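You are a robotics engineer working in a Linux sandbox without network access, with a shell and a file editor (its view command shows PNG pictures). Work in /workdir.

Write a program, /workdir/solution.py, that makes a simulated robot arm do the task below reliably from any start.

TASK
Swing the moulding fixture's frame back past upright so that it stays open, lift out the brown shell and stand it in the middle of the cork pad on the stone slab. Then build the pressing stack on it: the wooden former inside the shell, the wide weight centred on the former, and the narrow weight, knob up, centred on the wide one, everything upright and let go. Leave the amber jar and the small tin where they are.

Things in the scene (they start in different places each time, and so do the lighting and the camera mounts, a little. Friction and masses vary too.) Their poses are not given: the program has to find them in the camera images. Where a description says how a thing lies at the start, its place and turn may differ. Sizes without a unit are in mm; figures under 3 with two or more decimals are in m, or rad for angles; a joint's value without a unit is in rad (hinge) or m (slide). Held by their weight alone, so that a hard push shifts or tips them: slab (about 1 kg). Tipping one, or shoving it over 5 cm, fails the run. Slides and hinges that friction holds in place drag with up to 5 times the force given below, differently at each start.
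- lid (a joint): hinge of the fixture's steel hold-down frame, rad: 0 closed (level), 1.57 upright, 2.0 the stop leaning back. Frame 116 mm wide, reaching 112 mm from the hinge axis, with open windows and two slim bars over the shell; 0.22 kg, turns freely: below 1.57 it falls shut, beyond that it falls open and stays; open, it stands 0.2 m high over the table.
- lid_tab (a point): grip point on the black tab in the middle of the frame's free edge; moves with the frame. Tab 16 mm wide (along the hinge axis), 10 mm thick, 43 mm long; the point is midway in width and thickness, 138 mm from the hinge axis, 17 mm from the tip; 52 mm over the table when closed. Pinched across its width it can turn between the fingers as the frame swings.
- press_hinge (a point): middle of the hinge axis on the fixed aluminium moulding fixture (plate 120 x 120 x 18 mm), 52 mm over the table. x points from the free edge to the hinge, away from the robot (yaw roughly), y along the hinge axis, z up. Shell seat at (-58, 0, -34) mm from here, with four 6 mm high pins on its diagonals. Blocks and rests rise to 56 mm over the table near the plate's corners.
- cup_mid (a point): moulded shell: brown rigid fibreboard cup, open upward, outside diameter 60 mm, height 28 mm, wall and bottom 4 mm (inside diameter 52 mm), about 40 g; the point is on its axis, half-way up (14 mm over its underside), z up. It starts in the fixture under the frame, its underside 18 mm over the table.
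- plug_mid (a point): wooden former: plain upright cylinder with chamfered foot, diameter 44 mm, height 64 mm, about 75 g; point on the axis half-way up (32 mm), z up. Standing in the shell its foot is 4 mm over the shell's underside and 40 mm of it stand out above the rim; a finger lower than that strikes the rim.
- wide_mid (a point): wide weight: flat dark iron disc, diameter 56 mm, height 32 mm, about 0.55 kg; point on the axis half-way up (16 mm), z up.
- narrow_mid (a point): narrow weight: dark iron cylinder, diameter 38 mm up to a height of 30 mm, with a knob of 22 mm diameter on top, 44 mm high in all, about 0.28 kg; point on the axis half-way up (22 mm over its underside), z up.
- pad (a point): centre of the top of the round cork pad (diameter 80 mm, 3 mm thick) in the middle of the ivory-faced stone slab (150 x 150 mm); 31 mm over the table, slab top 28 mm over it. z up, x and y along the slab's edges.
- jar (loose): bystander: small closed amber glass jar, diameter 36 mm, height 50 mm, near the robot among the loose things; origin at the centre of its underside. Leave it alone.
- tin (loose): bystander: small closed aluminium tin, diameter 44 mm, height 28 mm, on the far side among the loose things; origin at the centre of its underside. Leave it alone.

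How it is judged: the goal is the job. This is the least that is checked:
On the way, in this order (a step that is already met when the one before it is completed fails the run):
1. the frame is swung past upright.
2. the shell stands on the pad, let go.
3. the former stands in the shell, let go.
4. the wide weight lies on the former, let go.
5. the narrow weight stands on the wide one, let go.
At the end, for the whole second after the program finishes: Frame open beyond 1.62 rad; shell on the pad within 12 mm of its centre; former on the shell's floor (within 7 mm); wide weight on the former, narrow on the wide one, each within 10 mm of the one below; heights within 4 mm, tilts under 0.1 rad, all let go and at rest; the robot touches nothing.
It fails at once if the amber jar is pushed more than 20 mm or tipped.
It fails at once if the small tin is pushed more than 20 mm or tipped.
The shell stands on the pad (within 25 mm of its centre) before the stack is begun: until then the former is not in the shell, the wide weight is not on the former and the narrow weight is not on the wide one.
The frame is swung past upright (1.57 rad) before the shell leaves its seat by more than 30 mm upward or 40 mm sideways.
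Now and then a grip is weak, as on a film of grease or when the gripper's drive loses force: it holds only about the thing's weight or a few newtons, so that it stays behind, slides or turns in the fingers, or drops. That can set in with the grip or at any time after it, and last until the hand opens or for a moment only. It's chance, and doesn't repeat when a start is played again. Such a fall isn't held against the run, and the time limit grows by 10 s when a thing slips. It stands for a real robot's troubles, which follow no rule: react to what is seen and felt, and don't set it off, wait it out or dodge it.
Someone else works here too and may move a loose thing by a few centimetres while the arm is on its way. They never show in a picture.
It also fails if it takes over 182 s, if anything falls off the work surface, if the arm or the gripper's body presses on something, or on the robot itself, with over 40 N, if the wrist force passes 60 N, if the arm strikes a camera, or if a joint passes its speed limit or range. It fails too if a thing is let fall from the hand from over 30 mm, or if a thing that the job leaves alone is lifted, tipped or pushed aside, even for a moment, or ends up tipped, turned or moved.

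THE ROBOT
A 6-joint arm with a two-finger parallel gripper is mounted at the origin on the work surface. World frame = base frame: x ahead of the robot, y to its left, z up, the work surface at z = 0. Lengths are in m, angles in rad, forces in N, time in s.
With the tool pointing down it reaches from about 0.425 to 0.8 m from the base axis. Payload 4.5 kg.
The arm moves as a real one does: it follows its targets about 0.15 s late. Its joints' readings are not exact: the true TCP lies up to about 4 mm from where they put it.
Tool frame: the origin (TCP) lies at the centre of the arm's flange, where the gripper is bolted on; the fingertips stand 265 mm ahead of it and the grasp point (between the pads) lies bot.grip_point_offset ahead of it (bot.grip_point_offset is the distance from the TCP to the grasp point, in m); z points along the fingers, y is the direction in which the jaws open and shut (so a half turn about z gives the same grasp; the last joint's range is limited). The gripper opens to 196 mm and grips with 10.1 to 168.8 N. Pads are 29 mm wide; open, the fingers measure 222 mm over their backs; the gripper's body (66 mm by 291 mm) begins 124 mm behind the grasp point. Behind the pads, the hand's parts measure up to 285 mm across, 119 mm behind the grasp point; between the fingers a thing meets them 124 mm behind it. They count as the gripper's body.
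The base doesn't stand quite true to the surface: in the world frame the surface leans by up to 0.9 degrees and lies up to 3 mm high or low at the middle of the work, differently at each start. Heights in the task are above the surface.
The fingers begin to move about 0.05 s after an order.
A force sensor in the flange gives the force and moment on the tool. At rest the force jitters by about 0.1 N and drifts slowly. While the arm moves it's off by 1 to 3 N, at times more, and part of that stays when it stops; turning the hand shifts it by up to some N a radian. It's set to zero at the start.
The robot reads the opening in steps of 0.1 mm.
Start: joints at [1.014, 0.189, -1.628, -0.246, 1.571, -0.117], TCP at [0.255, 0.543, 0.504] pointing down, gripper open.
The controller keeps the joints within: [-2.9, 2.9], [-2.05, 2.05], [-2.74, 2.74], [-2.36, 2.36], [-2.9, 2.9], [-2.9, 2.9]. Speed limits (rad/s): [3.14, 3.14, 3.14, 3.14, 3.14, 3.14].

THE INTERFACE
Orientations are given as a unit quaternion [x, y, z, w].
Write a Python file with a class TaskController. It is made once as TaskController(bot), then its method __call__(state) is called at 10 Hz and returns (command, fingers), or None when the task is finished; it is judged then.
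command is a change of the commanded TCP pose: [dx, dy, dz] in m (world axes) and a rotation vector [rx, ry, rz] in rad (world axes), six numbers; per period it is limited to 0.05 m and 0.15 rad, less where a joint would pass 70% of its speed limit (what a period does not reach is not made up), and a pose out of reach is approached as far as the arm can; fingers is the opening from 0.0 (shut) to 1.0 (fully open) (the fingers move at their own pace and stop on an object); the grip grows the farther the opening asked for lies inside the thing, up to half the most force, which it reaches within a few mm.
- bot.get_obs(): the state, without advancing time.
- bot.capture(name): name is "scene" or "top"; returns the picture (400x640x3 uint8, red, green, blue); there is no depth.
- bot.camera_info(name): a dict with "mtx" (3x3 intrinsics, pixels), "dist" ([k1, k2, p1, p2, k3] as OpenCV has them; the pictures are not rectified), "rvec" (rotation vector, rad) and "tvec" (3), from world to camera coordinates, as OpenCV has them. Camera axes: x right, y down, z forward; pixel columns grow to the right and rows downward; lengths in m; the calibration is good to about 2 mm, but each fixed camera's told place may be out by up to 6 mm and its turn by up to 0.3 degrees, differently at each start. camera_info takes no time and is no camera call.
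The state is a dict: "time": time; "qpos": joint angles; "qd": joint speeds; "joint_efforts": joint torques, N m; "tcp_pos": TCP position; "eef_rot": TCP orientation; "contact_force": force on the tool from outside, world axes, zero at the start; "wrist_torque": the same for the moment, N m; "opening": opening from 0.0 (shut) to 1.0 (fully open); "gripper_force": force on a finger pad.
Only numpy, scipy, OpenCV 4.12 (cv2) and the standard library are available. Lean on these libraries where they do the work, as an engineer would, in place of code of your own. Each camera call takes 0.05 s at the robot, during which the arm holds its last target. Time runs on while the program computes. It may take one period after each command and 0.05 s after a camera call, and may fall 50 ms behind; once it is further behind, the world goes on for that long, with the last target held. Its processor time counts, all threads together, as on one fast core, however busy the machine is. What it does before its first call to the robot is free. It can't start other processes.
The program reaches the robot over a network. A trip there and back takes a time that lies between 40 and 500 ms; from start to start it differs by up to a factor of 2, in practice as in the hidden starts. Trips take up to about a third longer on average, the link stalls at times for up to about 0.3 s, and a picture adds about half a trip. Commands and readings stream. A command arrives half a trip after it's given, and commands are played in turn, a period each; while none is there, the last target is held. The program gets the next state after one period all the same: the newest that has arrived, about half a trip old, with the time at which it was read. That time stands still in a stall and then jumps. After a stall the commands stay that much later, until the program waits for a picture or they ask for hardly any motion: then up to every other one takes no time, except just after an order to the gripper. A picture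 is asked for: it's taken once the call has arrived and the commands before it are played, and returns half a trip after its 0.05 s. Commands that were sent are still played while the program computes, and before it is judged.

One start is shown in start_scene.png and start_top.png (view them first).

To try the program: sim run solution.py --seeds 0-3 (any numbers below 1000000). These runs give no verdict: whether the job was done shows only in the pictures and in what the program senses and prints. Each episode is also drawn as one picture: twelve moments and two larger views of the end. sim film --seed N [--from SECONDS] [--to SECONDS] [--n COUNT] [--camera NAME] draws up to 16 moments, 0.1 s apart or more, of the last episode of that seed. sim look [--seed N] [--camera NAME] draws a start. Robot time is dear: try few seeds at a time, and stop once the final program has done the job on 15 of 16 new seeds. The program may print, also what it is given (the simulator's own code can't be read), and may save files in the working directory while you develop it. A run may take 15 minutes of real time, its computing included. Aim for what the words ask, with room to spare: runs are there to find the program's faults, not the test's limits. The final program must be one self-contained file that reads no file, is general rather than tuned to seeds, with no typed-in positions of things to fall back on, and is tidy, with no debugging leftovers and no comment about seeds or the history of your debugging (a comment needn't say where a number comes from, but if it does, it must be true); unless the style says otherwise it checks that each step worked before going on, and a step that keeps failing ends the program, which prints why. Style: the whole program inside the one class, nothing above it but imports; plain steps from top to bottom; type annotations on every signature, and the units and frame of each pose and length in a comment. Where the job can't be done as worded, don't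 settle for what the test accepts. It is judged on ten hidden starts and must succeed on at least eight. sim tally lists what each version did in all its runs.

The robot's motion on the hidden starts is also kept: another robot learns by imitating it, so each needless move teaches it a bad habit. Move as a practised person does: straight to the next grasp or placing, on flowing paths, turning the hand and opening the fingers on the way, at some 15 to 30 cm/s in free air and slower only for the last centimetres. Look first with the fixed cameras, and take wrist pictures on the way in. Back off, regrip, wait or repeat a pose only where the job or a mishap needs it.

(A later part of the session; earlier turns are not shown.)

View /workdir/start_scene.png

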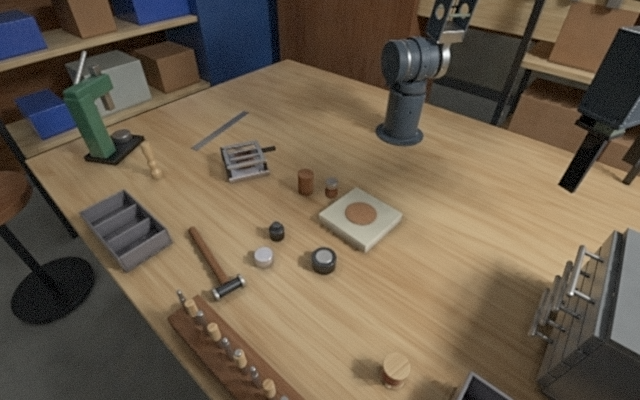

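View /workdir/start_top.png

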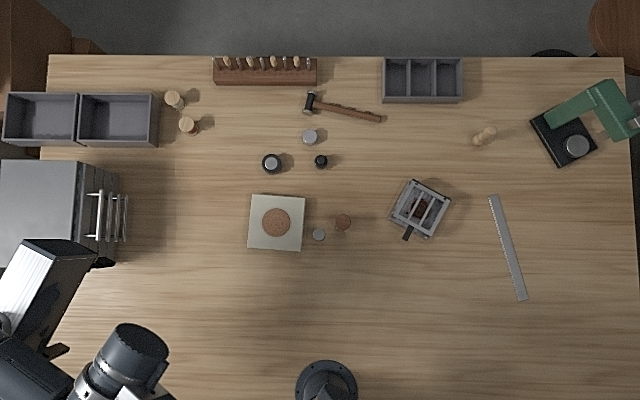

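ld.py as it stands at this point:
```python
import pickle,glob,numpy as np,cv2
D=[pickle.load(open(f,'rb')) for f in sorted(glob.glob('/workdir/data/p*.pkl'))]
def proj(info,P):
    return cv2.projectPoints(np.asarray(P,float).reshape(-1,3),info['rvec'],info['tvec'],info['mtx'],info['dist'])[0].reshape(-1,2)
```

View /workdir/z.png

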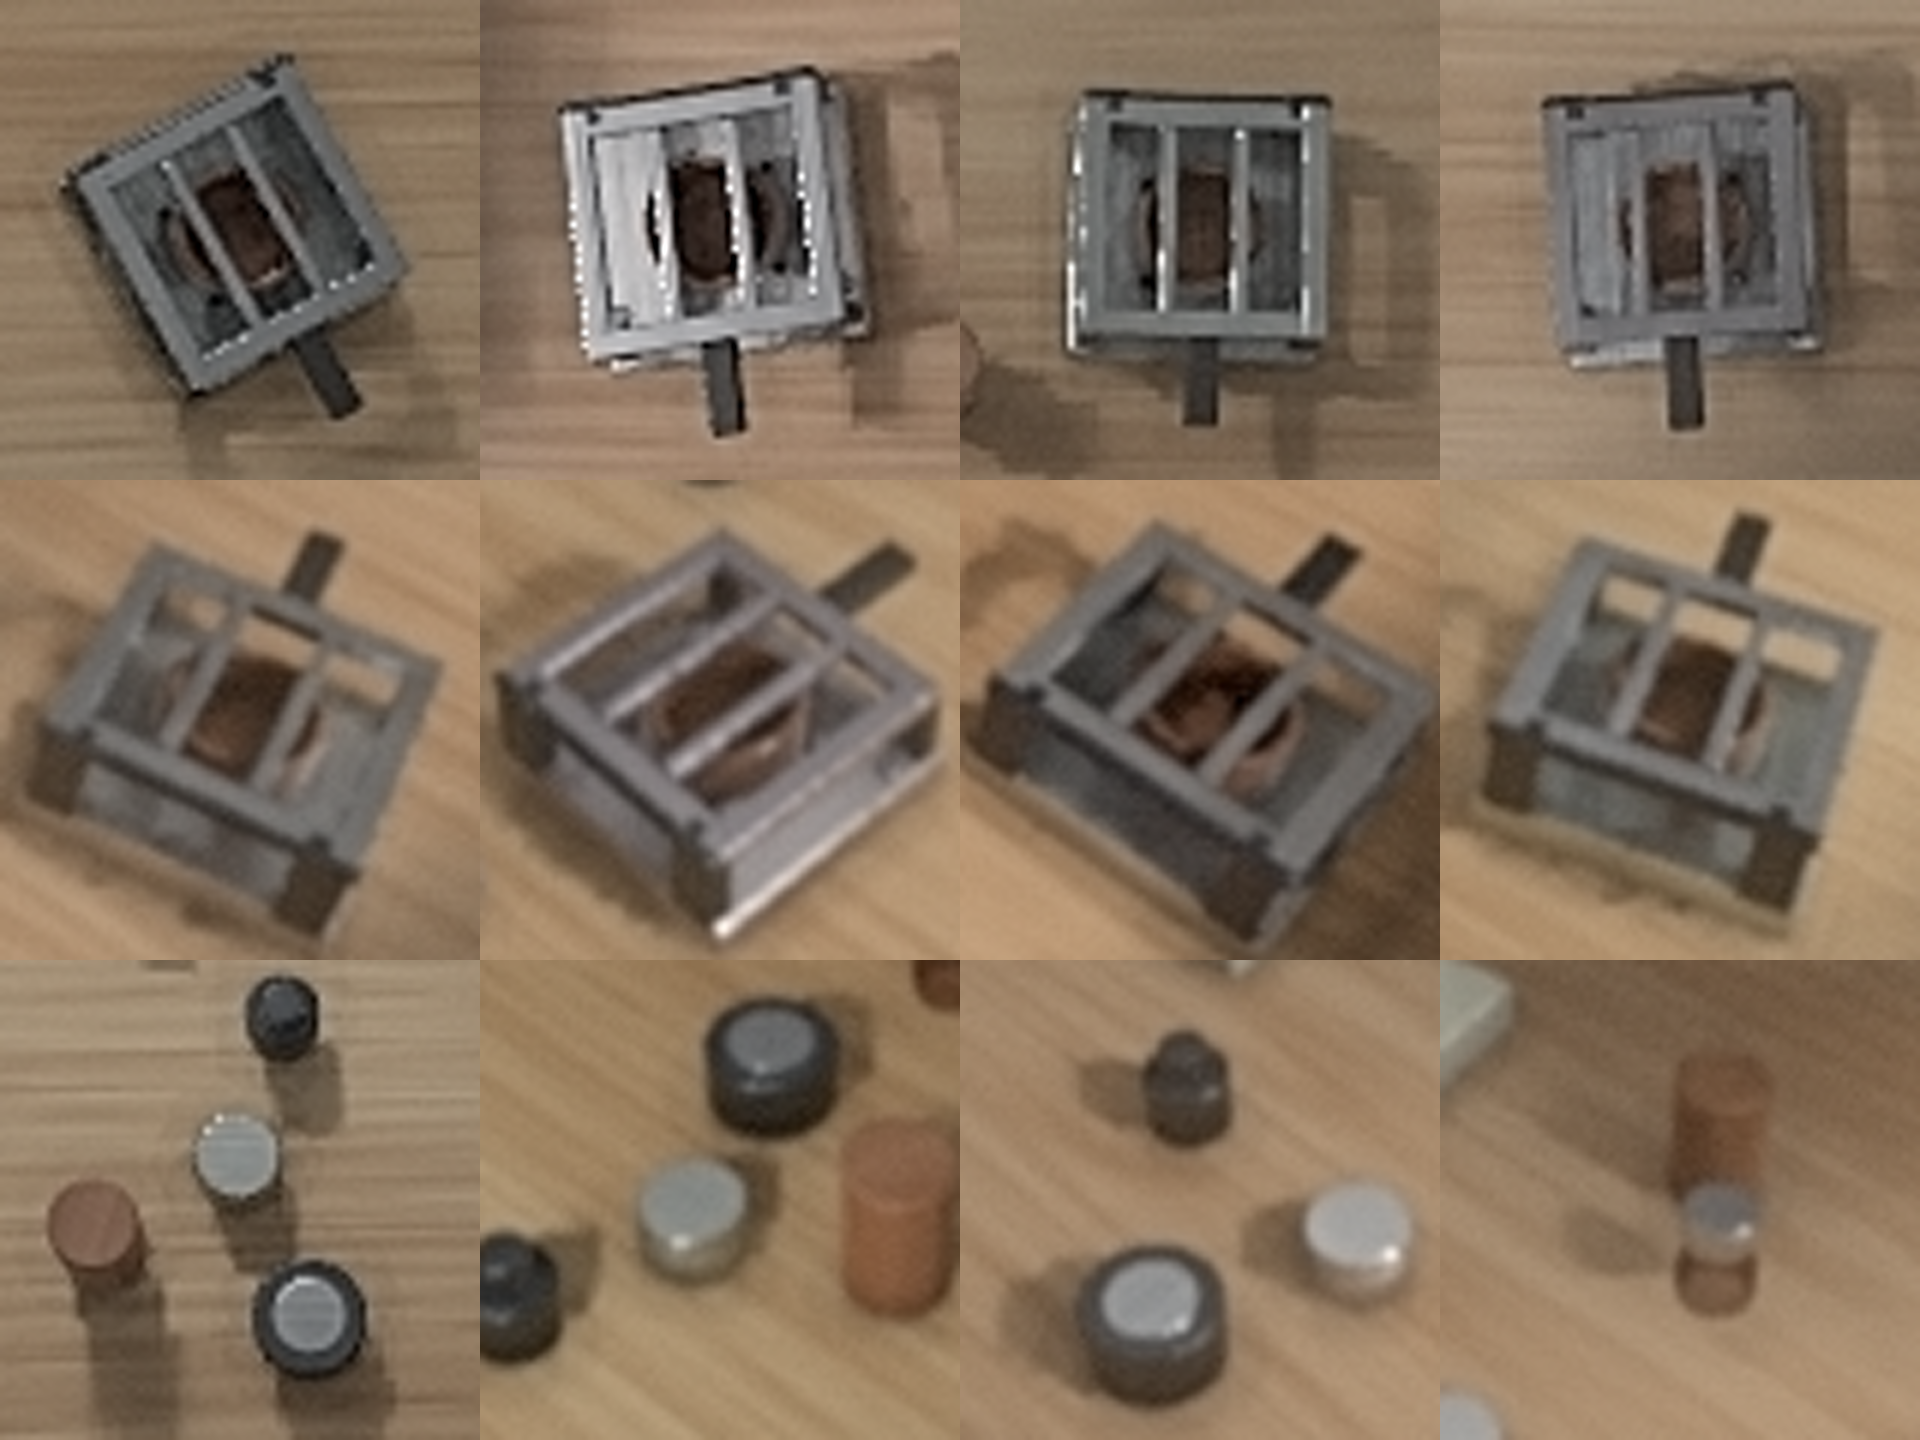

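```bash
cd /workdir; cat > probe2.py <<'E'
import numpy as np, pickle
from scipy.spatial.transform import Rotation as R
class TaskController:
    def __init__(s,bot):
        s.bot=bot; s.g=s.run(); s.log=[]; s.pics=[]
    def __call__(s,st):
        s.st=st
        r=next(s.g,None)
        s.log.append((st,s.p.copy(),s.yaw,s.f))
        if r is None: pickle.dump((s.log,s.pics,{n:s.bot.camera_info(n) for n in('top','scene')}),open('/workdir/data/m.pkl','wb'))
        return r
    def go(s,p,yaw,f,v=.25):
        p=np.array(p)+[0,0,.265];p0=s.p.copy();y0=s.yaw
        n=int(max(np.linalg.norm(p-p0)/v,abs(yaw-y0)/.9)*15)+2
        s.f=f
        for i in range(1,n+1):
            u=i/n;u=u*u*(3-2*u);q=p0+(p-p0)*u;y=y0+(yaw-y0)*u
            c=np.r_[q-s.p,0,0,y-s.yaw];s.p=q;s.yaw=y
            yield c,f
    def wait(s,n):
        for i in range(n): yield np.zeros(6),s.f
    def pic(s):
        yield from s.wait(4)
        s.pics.append((s.bot.capture('top'),s.bot.capture('scene'),s.bot.get_obs()))
    def run(s):
        s.p=s.st['tcp_pos'].copy();M=R.from_quat(s.st['eef_rot']).as_matrix();s.yaw=np.arctan2(M[1,0],M[0,0]);s.f=1.
        for p,y,f in [((.52,.3,.12),0,.2),((.65,.1,.10),0.8,.4),((.6,0,.09),-.9,.4),((.5,-.28,.1),0,.2),((.65,-.1,.10),1.57,.4),((.45,.15,.1),0,.3),((.45,.15,.012),0,.3)]:
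            yield from s.go(p,y,f); yield from s.pic()
        f0=s.st['contact_force'][2]
        while s.st['contact_force'][2]-f0<3 and s.p[2]>.25:
            s.p=s.p-[0,0,.0005]; yield np.array([0,0,-.0005,0,0,0]),s.f
        yield from s.wait(6)
        yield from s.go((.45,.15,.05),0,0.); yield from s.wait(5); yield from s.pic()
E
sim run probe2.py --seeds 0; python3 -c "
import pickle,numpy as np,cv2
np.set_printoptions(precision=4,suppress=True,linewidth=200)
L,P,I=pickle.load(open('data/m.pkl','rb'))
for i,(st,p,y,f) in enumerate(L):
  if i<55 or i>len(L)-75: print(i,round(st['time'],2),p,st['tcp_pos'],st['contact_force'].round(1),st['wrist_torque'].round(3),f,round(st['opening'],3),round(st['gripper_force'],1))
t=[np.hstack([a[40:400,100:540],b[0:360,120:560]]) for a,b,_ in P]
cv2.imwrite('z.png',np.vstack([np.hstack(t[i:i+2]) for i in (0,2,4,6)])[...,::-1])
"
```

View /workdir/z.png

```text
seed 0: ran (25.42 s)
  peaks (forces smoothed over 0.04 s; joint_speed as a share of its limit): {'wrist_N': 53.96, 'joint_speed': 0.35}
seed 0 drawn, picture: /workdir/pics/film_33_0.png
1 run
0 0.0 [0.2568 0.5417 0.5024] [0.2554 0.5429 0.503 ] [0. 0. 0.] [-0. -0.  0.] 0.2 1.0 0.0
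1 0.07 [0.2606 0.5381 0.5007] [0.2554 0.5429 0.503 ] [-0.   0.  -0.2] [-0.001 -0.002  0.001] 0.2 1.0 0.0
2 0.17 [0.2668 0.5325 0.4979] [0.2558 0.5427 0.5028] [-1.   0.9  0.7] [0.04  0.068 0.013] 0.2 0.93 0.0
3 0.28 [0.275  0.5249 0.4943] [0.2579 0.5409 0.5018] [-0.8 -0.3 -0.1] [0.04  0.072 0.009] 0.2 0.823 0.0
4 0.38 [0.2851 0.5157 0.4898] [0.2626 0.5365 0.5   ] [-1.5  1.1  0.8] [0.08  0.066 0.002] 0.2 0.701 0.0
5 0.48 [0.2968 0.505  0.4846] [0.2694 0.5303 0.4972] [ 0.1  0.8 -0.3] [ 0.069  0.043 -0.005] 0.2 0.588 0.0
6 0.58 [0.3098 0.493  0.4788] [0.2781 0.5223 0.4935] [-1.9  1.  -1.1] [ 0.059  0.053 -0.007] 0.2 0.475 0.0
7 0.68 [0.324  0.4799 0.4724] [0.2877 0.5135 0.4894] [-1.2  1.  -0.1] [ 0.039  0.026 -0.01 ] 0.2 0.371 0.0
8 0.78 [0.3391 0.466  0.4657] [0.3006 0.5017 0.4837] [-0.4  0.9  0.5] [ 0.053  0.009 -0.017] 0.2 0.249 0.0
9 0.88 [0.355  0.4515 0.4586] [0.3139 0.4895 0.4777] [ 0.6 -1.  -0.5] [-0.004 -0.018 -0.003] 0.2 0.206 0.0
10 0.98 [0.3712 0.4366 0.4514] [0.3283 0.4764 0.4713] [ 1.9 -1.  -1.1] [ 0.003 -0.078 -0.026] 0.2 0.201 0.0
11 1.08 [0.3877 0.4215 0.444 ] [0.3435 0.4623 0.4648] [ 2.6  0.3 -0.1] [-0.027 -0.083 -0.019] 0.2 0.2 0.0
12 1.18 [0.4042 0.4063 0.4366] [0.3591 0.4476 0.4586] [ 4.1 -1.4  0.1] [-0.023 -0.114 -0.03 ] 0.2 0.2 0.0
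13 1.27 [0.4205 0.3914 0.4294] [0.374  0.4339 0.4521] [ 3.5 -1.9  0.4] [-0.063 -0.13  -0.035] 0.2 0.2 0.0
14 1.38 [0.4363 0.3769 0.4223] [0.3918 0.4176 0.4442] [ 5.9 -0.3 -0.4] [-0.07  -0.178 -0.047] 0.2 0.2 0.0
15 1.48 [0.4514 0.363  0.4156] [0.4068 0.4038 0.4375] [ 5.1 -2.6 -0.1] [-0.114 -0.162 -0.05 ] 0.2 0.2 0.0
16 1.58 [0.4656 0.3499 0.4093] [0.4242 0.3878 0.4297] [ 6.5 -2.6  0.2] [-0.136 -0.228 -0.059] 0.2 0.2 0.0
17 1.68 [0.4787 0.338  0.4034] [0.4385 0.3746 0.4233] [ 5.9 -4.7 -0.2] [-0.158 -0.219 -0.058] 0.2 0.2 0.0
18 1.77 [0.4903 0.3272 0.3982] [0.4534 0.3609 0.4167] [ 6.5 -3.6 -0.6] [-0.191 -0.247 -0.066] 0.2 0.2 0.0
19 1.88 [0.5004 0.318  0.3937] [0.4673 0.348  0.4105] [ 7.7 -5.3 -0.5] [-0.197 -0.263 -0.073] 0.2 0.2 0.0
20 1.98 [0.5086 0.3104 0.3901] [0.4809 0.3353 0.4035] [ 7.8 -6.5 -0.8] [-0.248 -0.275 -0.079] 0.2 0.2 0.0
21 2.08 [0.5148 0.3048 0.3873] [0.4922 0.3251 0.3981] [ 7.5 -6.7 -0.5] [-0.259 -0.295 -0.087] 0.2 0.2 0.0
22 2.17 [0.5187 0.3012 0.3856] [0.5011 0.3171 0.3941] [ 7.1 -6.7 -0.5] [-0.267 -0.306 -0.09 ] 0.2 0.2 0.0
23 2.27 [0.52  0.3   0.385] [0.509  0.31   0.3906] [ 7.9 -6.7  0.1] [-0.281 -0.281 -0.076] 0.2 0.2 0.0
24 2.38 [0.52  0.3   0.385] [0.5147 0.3047 0.388 ] [ 7.3 -8.  -0.9] [-0.305 -0.296 -0.091] 0.2 0.2 0.0
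25 2.48 [0.52  0.3   0.385] [0.5181 0.3017 0.3865] [ 8.1 -7.7 -0.7] [-0.299 -0.316 -0.096] 0.2 0.2 0.0
26 2.58 [0.52  0.3   0.385] [0.5196 0.3004 0.3859] [ 8.6 -7.5 -0.2] [-0.27  -0.303 -0.099] 0.2 0.2 0.0
27 2.67 [0.52  0.3   0.385] [0.5198 0.3002 0.3859] [ 8.4 -7.2 -0.4] [-0.256 -0.277 -0.1  ] 0.2 0.2 0.0
28 2.78 [0.5215 0.2978 0.3848] [0.5199 0.3001 0.3859] [ 8.5 -7.4 -0.8] [-0.258 -0.264 -0.094] 0.4 0.2 0.0
29 3.11 [0.5256 0.2914 0.3841] [0.52   0.3    0.3858] [ 8.5 -6.8 -0.3] [-0.225 -0.267 -0.103] 0.4 0.2 0.0
30 3.21 [0.532  0.2815 0.3832] [0.5205 0.2992 0.3857] [ 7.5 -7.1 -0.5] [-0.182 -0.218 -0.1  ] 0.4 0.27 0.0
31 3.32 [0.5403 0.2687 0.3819] [0.5231 0.2954 0.3853] [ 7.4 -7.  -0.2] [-0.127 -0.176 -0.092] 0.4 0.375 0.0
32 3.42 [0.5502 0.2536 0.3804] [0.5277 0.2882 0.3846] [ 6.1 -6.1 -0. ] [-0.137 -0.179 -0.088] 0.4 0.397 0.0
33 3.51 [0.5611 0.2367 0.3787] [0.5339 0.2788 0.3837] [ 7.9 -5.  -1.2] [-0.132 -0.203 -0.089] 0.4 0.4 0.0
34 3.62 [0.5729 0.2187 0.3769] [0.5432 0.2647 0.3823] [ 6.5 -6.1 -1.7] [-0.169 -0.193 -0.085] 0.4 0.4 0.0
35 3.71 [0.585 0.2   0.375] [0.5523 0.2507 0.3809] [ 7.  -6.  -0.1] [-0.139 -0.214 -0.079] 0.4 0.4 0.0
36 3.81 [0.5971 0.1813 0.3731] [0.5633 0.2338 0.3792] [ 7.3 -5.  -1.1] [-0.14  -0.213 -0.067] 0.4 0.4 0.0
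37 3.92 [0.6089 0.1633 0.3713] [0.5761 0.2143 0.3772] [ 6.5 -3.3 -1.5] [-0.103 -0.187 -0.058] 0.4 0.4 0.0
38 4.01 [0.6198 0.1464 0.3696] [0.5871 0.1974 0.3757] [ 6.  -2.3 -0.7] [-0.118 -0.199 -0.06 ] 0.4 0.4 0.0
39 4.11 [0.6297 0.1313 0.3681] [0.5991 0.179  0.3741] [ 6.5 -3.5  0.6] [-0.118 -0.209 -0.049] 0.4 0.4 0.0
40 4.22 [0.638  0.1185 0.3668] [0.6116 0.1598 0.3721] [ 6.  -3.7  0.7] [-0.118 -0.203 -0.04 ] 0.4 0.4 0.0
41 4.32 [0.6444 0.1086 0.3659] [0.6221 0.1434 0.3705] [ 4.3 -1.8 -0.4] [-0.1   -0.158 -0.025] 0.4 0.4 0.0
42 4.41 [0.6485 0.1022 0.3652] [0.6308 0.13   0.3691] [ 3.2 -0.6 -0.4] [-0.098 -0.156 -0.026] 0.4 0.4 0.0
43 4.52 [0.65  0.1   0.365] [0.6392 0.1168 0.3678] [ 3.9 -1.9 -0.8] [-0.124 -0.155 -0.012] 0.4 0.4 0.0
44 4.61 [0.65  0.1   0.365] [0.6446 0.1084 0.3669] [ 3.3 -1.2 -0.3] [-0.112 -0.139 -0.012] 0.4 0.4 0.0
45 4.71 [0.65  0.1   0.365] [0.6481 0.1028 0.3663] [ 3.5 -1.9  0.5] [-0.101 -0.161 -0.02 ] 0.4 0.4 0.0
46 4.82 [0.65  0.1   0.365] [0.6496 0.1005 0.366 ] [ 3.  -1.2 -0.7] [-0.065 -0.109 -0.018] 0.4 0.4 0.0
47 4.92 [0.65  0.1   0.365] [0.6499 0.1002 0.3659] [ 3.  -0.6 -0.4] [-0.031 -0.09  -0.022] 0.4 0.4 0.0
48 5.02 [0.6498 0.0997 0.365 ] [0.6499 0.1002 0.3659] [ 2.5 -0.7 -0.7] [-0.024 -0.084 -0.025] 0.4 0.4 0.0
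49 5.35 [0.6494 0.0987 0.3649] [0.65   0.1001 0.3658] [ 2.7 -0.5 -0.2] [-0.016 -0.077 -0.016] 0.4 0.4 0.0
50 5.45 [0.6486 0.0972 0.3647] [0.65   0.0999 0.3658] [ 2.5 -0.8 -0.3] [-0.02  -0.078 -0.004] 0.4 0.4 0.0
51 5.54 [0.6476 0.0951 0.3645] [0.65   0.0994 0.3657] [ 3.3 -1.  -0.1] [-0.025 -0.128 -0.014] 0.4 0.4 0.0
52 5.65 [0.6463 0.0926 0.3643] [0.6494 0.0982 0.3647] [ 2.7 -0.7 -0.2] [-0.005 -0.105 -0.018] 0.4 0.4 0.0
53 5.74 [0.6448 0.0896 0.364 ] [0.6486 0.0967 0.3647] [ 4.3 -1.1  0.6] [-0.01  -0.136 -0.023] 0.4 0.4 0.0
54 5.85 [0.6431 0.0862 0.3636] [0.6474 0.0944 0.3647] [ 4.4 -0.9 -0.6] [-0.011 -0.146 -0.033] 0.4 0.4 0.0
149 16.08 [0.5607 0.0116 0.365 ] [ 0.5895 -0.0239  0.3655] [ 1.7 -0.3 -0.5] [ 0.017 -0.022 -0.004] 0.3 0.3 0.0
150 16.18 [0.55  0.025 0.365] [ 0.5803 -0.0123  0.3655] [ 1.2 -0.7 -0. ] [-0.024 -0.056 -0.004] 0.3 0.3 0.0
151 16.27 [0.5393 0.0384 0.365 ] [0.5699 0.0007 0.3655] [ 2.7 -1.3 -1. ] [-0.01  -0.087 -0.022] 0.3 0.3 0.0
152 16.38 [0.5287 0.0516 0.365 ] [0.5594 0.0139 0.3655] [ 2.4 -2.  -0.4] [-0.02  -0.108 -0.022] 0.3 0.3 0.0
153 16.4 [0.5183 0.0646 0.365 ] [0.5567 0.0172 0.3655] [ 1.3 -2.3  0.1] [-0.04  -0.086 -0.016] 0.3 0.3 0.0
154 16.58 [0.5083 0.0771 0.365 ] [0.5372 0.0416 0.3656] [ 3.4 -1.8 -0.8] [-0.051 -0.122 -0.028] 0.3 0.3 0.0
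155 16.68 [0.4987 0.0891 0.365 ] [0.5266 0.0548 0.3656] [ 3.3 -2.1 -0. ] [-0.07  -0.143 -0.033] 0.3 0.3 0.0
156 16.78 [0.4897 0.1004 0.365 ] [0.5164 0.0676 0.3656] [ 5.  -2.9 -0.4] [-0.105 -0.168 -0.05 ] 0.3 0.3 0.0
157 16.88 [0.4813 0.1109 0.365 ] [0.5064 0.08   0.3656] [ 7.4 -4.3  0.2] [-0.119 -0.202 -0.052] 0.3 0.3 0.0
158 16.98 [0.4736 0.1205 0.365 ] [0.4977 0.0908 0.3656] [ 5.8 -4.  -0.1] [-0.121 -0.2   -0.065] 0.3 0.3 0.0
159 17.08 [0.4669 0.1289 0.365 ] [0.4881 0.1029 0.3656] [ 6.7 -5.4  1.5] [-0.127 -0.194 -0.062] 0.3 0.3 0.0
160 17.18 [0.4611 0.1362 0.365 ] [0.4799 0.1131 0.3656] [ 6.6 -4.4 -0.7] [-0.139 -0.224 -0.071] 0.3 0.3 0.0
161 17.28 [0.4564 0.142  0.365 ] [0.4724 0.1223 0.3656] [ 7.3 -5.2 -0.2] [-0.163 -0.235 -0.082] 0.3 0.3 0.0
162 17.38 [0.4529 0.1464 0.365 ] [0.4659 0.1304 0.3656] [ 7.9 -7.1 -1.1] [-0.198 -0.245 -0.094] 0.3 0.3 0.0
163 17.48 [0.4507 0.1491 0.365 ] [0.4604 0.1373 0.3656] [ 8.2 -6.6 -1.4] [-0.211 -0.233 -0.084] 0.3 0.3 0.0
164 17.58 [0.45  0.15  0.365] [0.456  0.1427 0.3656] [ 7.6 -6.4 -1.2] [-0.203 -0.221 -0.097] 0.3 0.3 0.0
165 17.68 [0.45  0.15  0.365] [0.4528 0.1467 0.3656] [ 6.9 -6.4 -0.3] [-0.194 -0.226 -0.099] 0.3 0.3 0.0
166 17.78 [0.45  0.15  0.365] [0.451  0.1489 0.3657] [ 7.5 -6.8  0.2] [-0.201 -0.227 -0.092] 0.3 0.3 0.0
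167 17.88 [0.45  0.15  0.365] [0.4503 0.1497 0.3657] [ 8.1 -7.  -0.6] [-0.235 -0.251 -0.094] 0.3 0.3 0.0
168 17.98 [0.45  0.15  0.365] [0.4501 0.1499 0.3657] [ 8.3 -7.4 -0.2] [-0.255 -0.282 -0.101] 0.3 0.3 0.0
169 18.08 [0.45   0.15   0.3601] [0.4501 0.15   0.3658] [ 8.7 -7.5 -0.3] [-0.248 -0.293 -0.101] 0.3 0.3 0.0
170 18.41 [0.45   0.15   0.3476] [0.45   0.15   0.3658] [ 8.8 -7.6 -0.1] [-0.255 -0.292 -0.103] 0.3 0.3 0.0
171 18.51 [0.45   0.15   0.3304] [0.4499 0.15   0.3649] [ 8.2 -7.6  1.9] [-0.267 -0.27  -0.106] 0.3 0.3 0.0
172 18.62 [0.45   0.15   0.3116] [0.4501 0.15   0.3572] [ 7.  -6.6  1.3] [-0.254 -0.219 -0.089] 0.3 0.3 0.0
173 18.72 [0.45   0.15   0.2944] [0.4502 0.1501 0.3439] [ 7.5 -7.5  1.1] [-0.265 -0.22  -0.088] 0.3 0.3 0.0
174 18.82 [0.45   0.15   0.2819] [0.4504 0.1501 0.3269] [ 7.6 -5.8  0.3] [-0.263 -0.25  -0.097] 0.3 0.3 0.0
175 18.91 [0.45  0.15  0.277] [0.4513 0.1503 0.3135] [-5.6 -6.6 69.8] [-2.66   2.231 -0.555] 0.3 0.3 36.4
176 19.01 [0.45  0.15  0.277] [0.4504 0.1502 0.2955] [ 6.4 -8.5 -3.8] [-0.27  -0.109 -0.094] 0.3 0.3 0.0
177 19.12 [0.45  0.15  0.277] [0.4499 0.1501 0.2835] [ 7.6 -7.  -0.5] [-0.213 -0.276 -0.097] 0.3 0.3 0.0
178 19.21 [0.45  0.15  0.277] [0.4499 0.1501 0.2795] [ 7.7 -6.9 -0.7] [-0.226 -0.258 -0.092] 0.3 0.3 0.0
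179 19.31 [0.45  0.15  0.277] [0.45   0.1501 0.2785] [ 7.7 -7.2 -0.4] [-0.238 -0.259 -0.095] 0.3 0.3 0.0
180 19.42 [0.45   0.15   0.2765] [0.45   0.1501 0.2783] [ 7.7 -7.5 -0.1] [-0.248 -0.25  -0.091] 0.3 0.3 0.0
181 19.76 [0.45  0.15  0.276] [0.45   0.1501 0.2779] [ 8.1 -7.   0. ] [-0.234 -0.271 -0.099] 0.3 0.3 0.0
182 19.86 [0.45   0.15   0.2755] [0.45   0.1501 0.2776] [ 8.1 -7.2  0.3] [-0.236 -0.262 -0.094] 0.3 0.3 0.0
183 19.96 [0.45  0.15  0.275] [0.45   0.1501 0.2772] [ 8.  -7.1  0.6] [-0.236 -0.269 -0.1  ] 0.3 0.3 0.0
184 20.05 [0.45   0.15   0.2745] [0.45   0.1501 0.2767] [ 7.9 -7.   0.2] [-0.224 -0.266 -0.092] 0.3 0.3 0.0
185 20.16 [0.45  0.15  0.274] [0.45   0.1501 0.2761] [ 8.4 -7.   0.3] [-0.227 -0.264 -0.091] 0.3 0.3 0.0
186 20.25 [0.45   0.15   0.2735] [0.45   0.1501 0.2757] [ 8.  -7.1  0.1] [-0.24  -0.268 -0.093] 0.3 0.3 0.0
187 20.36 [0.45  0.15  0.273] [0.45   0.15   0.2751] [ 7.9 -7.5  0. ] [-0.263 -0.266 -0.1  ] 0.3 0.3 0.0
188 20.46 [0.45   0.15   0.2725] [0.45   0.15   0.2746] [ 8.4 -7.6 -0.1] [-0.255 -0.282 -0.1  ] 0.3 0.3 0.0
189 20.55 [0.45  0.15  0.272] [0.45   0.15   0.2742] [ 8.7 -7.8 -0.2] [-0.266 -0.292 -0.108] 0.3 0.3 0.0
190 20.65 [0.45   0.15   0.2715] [0.45   0.15   0.2737] [ 8.9 -7.5 -0.1] [-0.255 -0.297 -0.1  ] 0.3 0.3 0.0
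191 20.76 [0.45  0.15  0.271] [0.45   0.15   0.2731] [ 8.7 -7.4  0.1] [-0.246 -0.28  -0.104] 0.3 0.3 0.0
192 20.85 [0.45   0.15   0.2705] [0.45   0.15   0.2727] [ 8.3 -7.7  0.6] [-0.246 -0.279 -0.103] 0.3 0.3 0.0
193 20.95 [0.45 0.15 0.27] [0.45   0.15   0.2722] [ 8.1 -7.3  0.1] [-0.245 -0.261 -0.095] 0.3 0.3 0.0
194 21.06 [0.45   0.15   0.2695] [0.45   0.15   0.2716] [ 7.9 -7.7  0.2] [-0.256 -0.268 -0.099] 0.3 0.3 0.0
195 21.16 [0.45  0.15  0.269] [0.45   0.15   0.2711] [ 8.1 -7.6  0.3] [-0.25  -0.27  -0.092] 0.3 0.3 0.0
196 21.26 [0.45   0.15   0.2685] [0.45   0.15   0.2706] [ 8.3 -7.4  0.6] [-0.24  -0.265 -0.097] 0.3 0.3 0.0
197 21.36 [0.45  0.15  0.268] [0.45   0.15   0.2701] [ 7.9 -7.1  1. ] [-0.232 -0.257 -0.097] 0.3 0.3 0.0
198 21.46 [0.45   0.15   0.2675] [0.45   0.15   0.2696] [ 7.9 -6.5  0.1] [-0.224 -0.261 -0.094] 0.3 0.3 0.0
199 21.56 [0.45  0.15  0.267] [0.45   0.15   0.2691] [ 8.1 -6.8 -0.2] [-0.23  -0.269 -0.094] 0.3 0.3 0.0
200 21.65 [0.45   0.15   0.2665] [0.45   0.15   0.2687] [ 8.2 -6.6 -0.2] [-0.236 -0.268 -0.099] 0.3 0.3 0.0
201 21.76 [0.45  0.15  0.266] [0.45   0.15   0.2681] [ 8.4 -6.5  0. ] [-0.227 -0.283 -0.097] 0.3 0.3 0.0
202 21.85 [0.45   0.15   0.2655] [0.45   0.15   0.2677] [ 8.7 -6.9  0.4] [-0.227 -0.289 -0.092] 0.3 0.3 0.0
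203 21.95 [0.45   0.15   0.2655] [0.4499 0.15   0.2675] [ -5.5 -12.   22.4] [-0.803  3.776  0.406] 0.3 0.3 11.1
204 22.05 [0.45   0.15   0.2655] [0.4497 0.15   0.2675] [-16.3 -15.6  39.4] [-1.259  6.86   0.761] 0.3 0.299 19.5
205 22.15 [0.45   0.15   0.2655] [0.4496 0.1499 0.2674] [-20.1 -16.8  44.5] [-1.412  7.901  0.868] 0.3 0.299 22.2
206 22.26 [0.45   0.15   0.2655] [0.4496 0.1499 0.2674] [-20.1 -17.   45. ] [-1.436  8.013  0.886] 0.3 0.299 22.5
207 22.35 [0.45   0.15   0.2655] [0.4496 0.1499 0.2674] [-20.2 -16.7  45. ] [-1.424  8.021  0.891] 0.3 0.299 22.5
208 22.45 [0.45   0.15   0.2655] [0.4496 0.1499 0.2674] [-20.2 -17.   45.1] [-1.428  8.031  0.884] 0.3 0.299 22.5
209 22.56 [0.45   0.15   0.2732] [0.4496 0.1499 0.2674] [-20.1 -17.2  45. ] [-1.428  8.021  0.885] 0.0 0.299 22.4
210 22.65 [0.45   0.15   0.2903] [0.4496 0.1499 0.2674] [-20.2 -17.1  45.1] [-1.431  8.023  0.885] 0.0 0.299 22.4
211 22.75 [0.45   0.15   0.3073] [0.4495 0.15   0.2685] [ 8.2 -7.3 -2.6] [-0.292 -0.262 -0.106] 0.0 0.23 0.0
212 22.86 [0.45  0.15  0.315] [0.4496 0.15   0.2784] [ 9.  -6.6 -2.5] [-0.253 -0.259 -0.099] 0.0 0.113 0.0
213 22.96 [0.45  0.15  0.315] [0.4499 0.15   0.2938] [ 7.  -7.4 -0.5] [-0.287 -0.28  -0.098] 0.0 0.02 0.0
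214 23.05 [0.45  0.15  0.315] [0.45   0.1501 0.306 ] [ 6.8 -8.1  2.3] [-0.261 -0.264 -0.087] 0.0 0.003 0.0
215 23.15 [0.45  0.15  0.315] [0.4499 0.15   0.3127] [ 8.2 -6.9  0. ] [-0.254 -0.274 -0.093] 0.0 0.002 0.0
216 23.25 [0.45  0.15  0.315] [0.4498 0.15   0.3144] [ 7.5 -6.9 -0.2] [-0.24  -0.25  -0.089] 0.0 0.002 0.0
217 23.36 [0.45  0.15  0.315] [0.4499 0.15   0.3149] [ 7.8 -6.9 -0.6] [-0.238 -0.253 -0.091] 0.0 0.002 0.0
218 23.46 [0.45  0.15  0.315] [0.4499 0.15   0.3152] [ 7.8 -6.9 -0.3] [-0.233 -0.257 -0.097] 0.0 0.002 0.0
219 23.55 [0.45  0.15  0.315] [0.4499 0.15   0.3154] [ 7.9 -7.  -0.3] [-0.234 -0.26  -0.097] 0.0 0.002 0.0
220 23.66 [0.45  0.15  0.315] [0.45   0.15   0.3156] [ 7.7 -7.5 -0.7] [-0.26  -0.261 -0.091] 0.0 0.002 0.0
221 23.76 [0.45  0.15  0.315] [0.45   0.15   0.3157] [ 7.9 -7.6 -0.6] [-0.255 -0.257 -0.093] 0.0 0.002 0.0
222 23.86 [0.45  0.15  0.315] [0.45   0.15   0.3157] [ 7.7 -7.7 -0.8] [-0.262 -0.259 -0.096] 0.0 0.002 0.0
```

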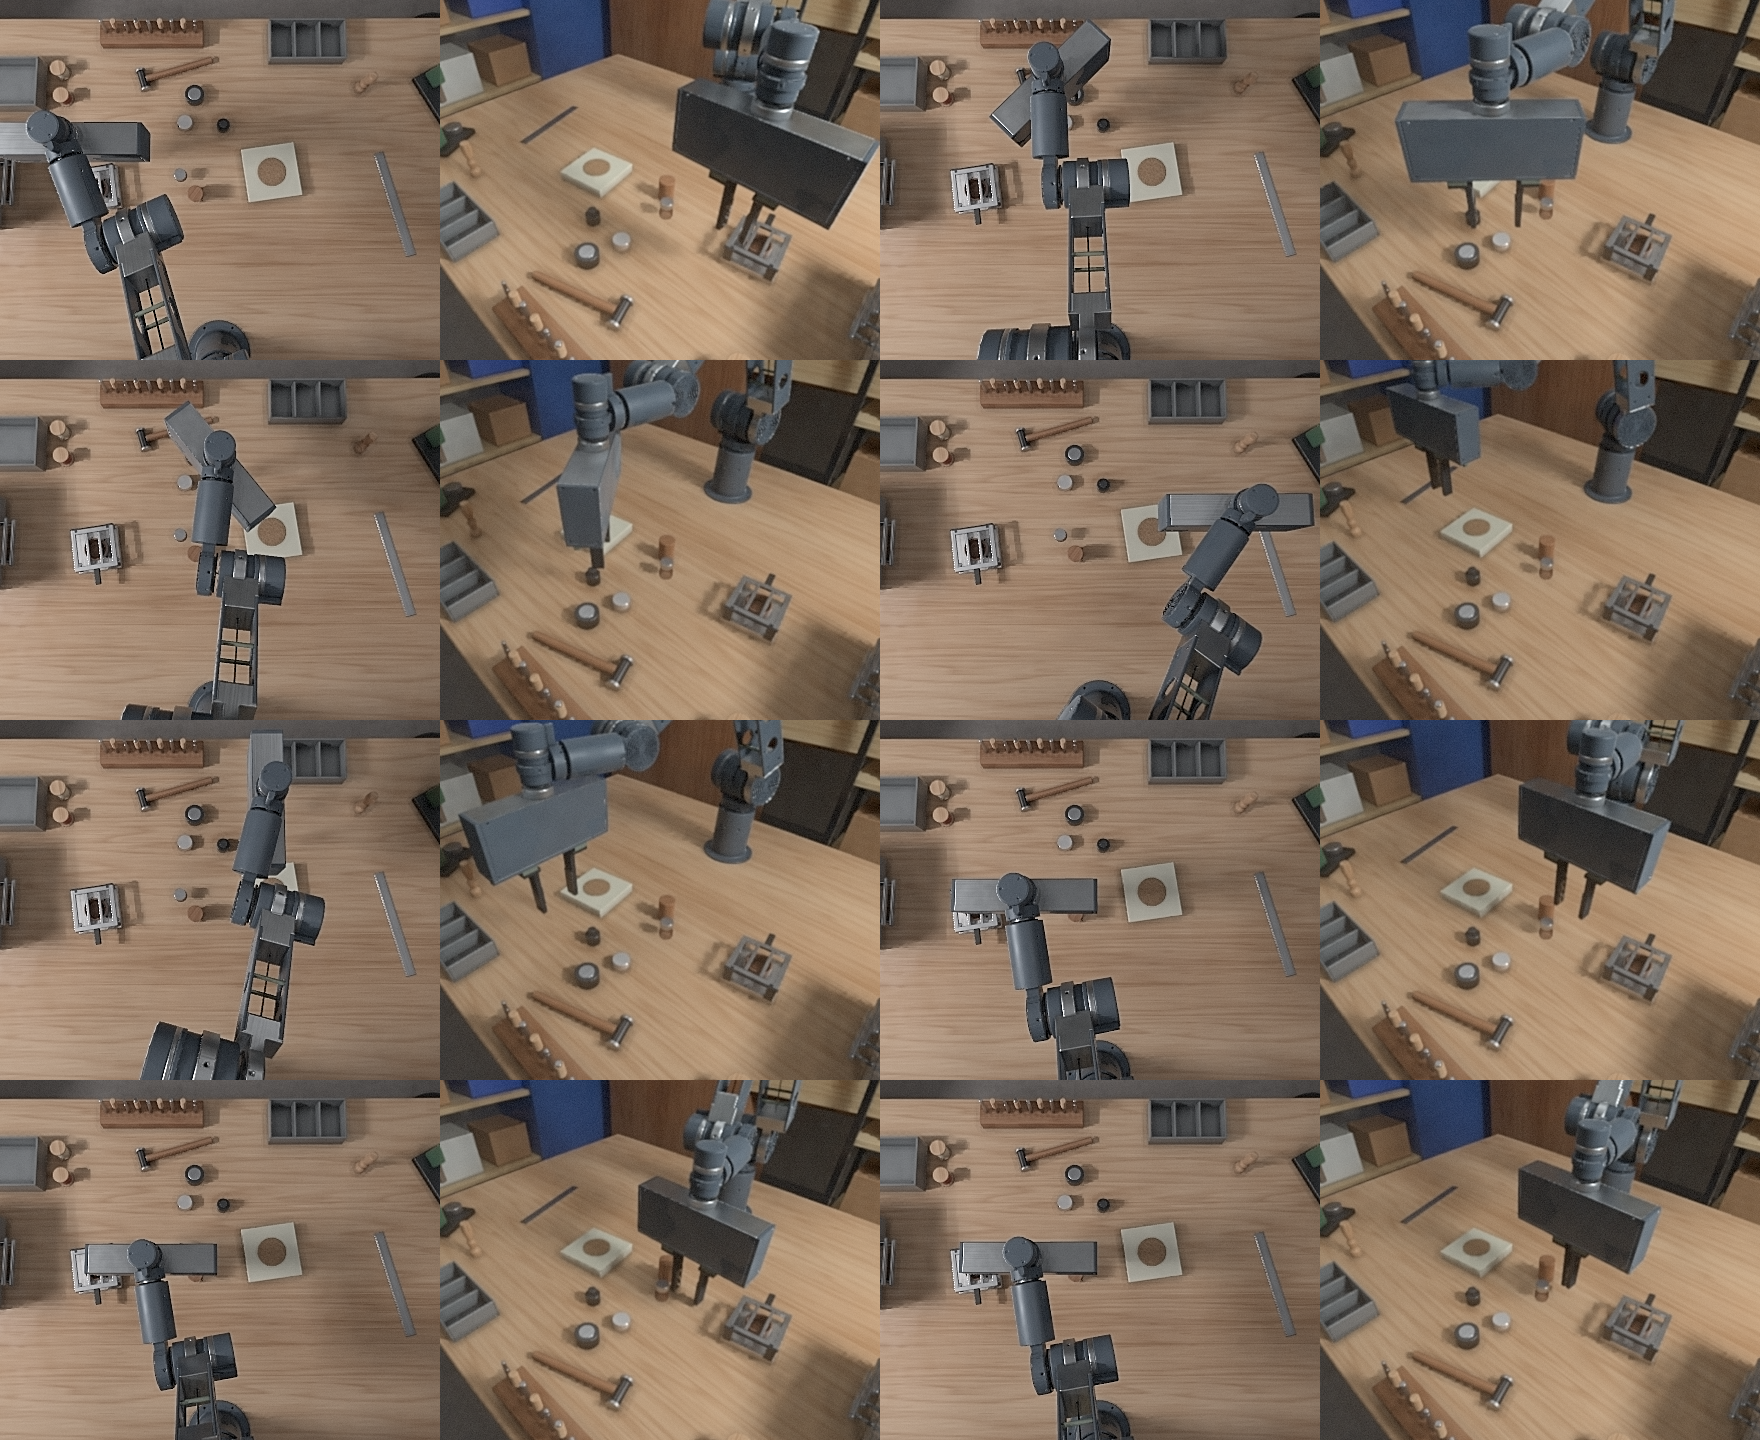

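```bash
cd /workdir; cat > ov.py <<'E'
import pickle,numpy as np,cv2
from ld import proj
from scipy.spatial.transform import Rotation as R
L,P,I=pickle.load(open('data/m.pkl','rb'))
def box(lo,hi):
    c=np.array([[x,y,z] for x in(lo[0],hi[0]) for y in(lo[1],hi[1]) for z in(lo[2],hi[2])])
    return [(c[i],c[j]) for i in range(8) for j in range(i) if bin(i^j).count('1')==1]
T=[]
for k,n in [(1,'scene'),(4,'scene'),(5,'scene'),(1,'top'),(3,'top'),(5,'top')]:
    im=P[k][n=='scene'];st=P[k][2];M=R.from_quat(st['eef_rot']).as_matrix();w=st['opening']*.098
    E=box((-.033,-.1455,.012),(.033,.1455,.1298))
    if n=='scene':E+=box((-.0145,w,.14),(.0145,w+.013,.265))+box((-.0145,-w-.013,.14),(.0145,-w,.265))
    c=proj(I[n],st['tcp_pos']+M@[0,0,.17 if n=='scene' else .05])[0].astype(int);s=4;r=80
    im=cv2.warpAffine(im,np.float32([[s,0,-s*(c[0]-r)],[0,s,-s*(c[1]-r)]]),(2*r*s,2*r*s),flags=cv2.INTER_CUBIC)
    im=(255*(im/255.)**.7).astype(np.uint8)
    for a,b in E:
        for q in (proj(I[n],st['tcp_pos']+np.linspace(a,b,14)@M.T)-(c-r))*s: cv2.circle(im,tuple(int(round(v)) for v in q),1,(0,255,0),-1)
    T.append(im)
cv2.imwrite('z.png',np.vstack([np.hstack(T[:3]),np.hstack(T[3:])])[...,::-1])
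E
python3 ov.py
```

View /workdir/z.png

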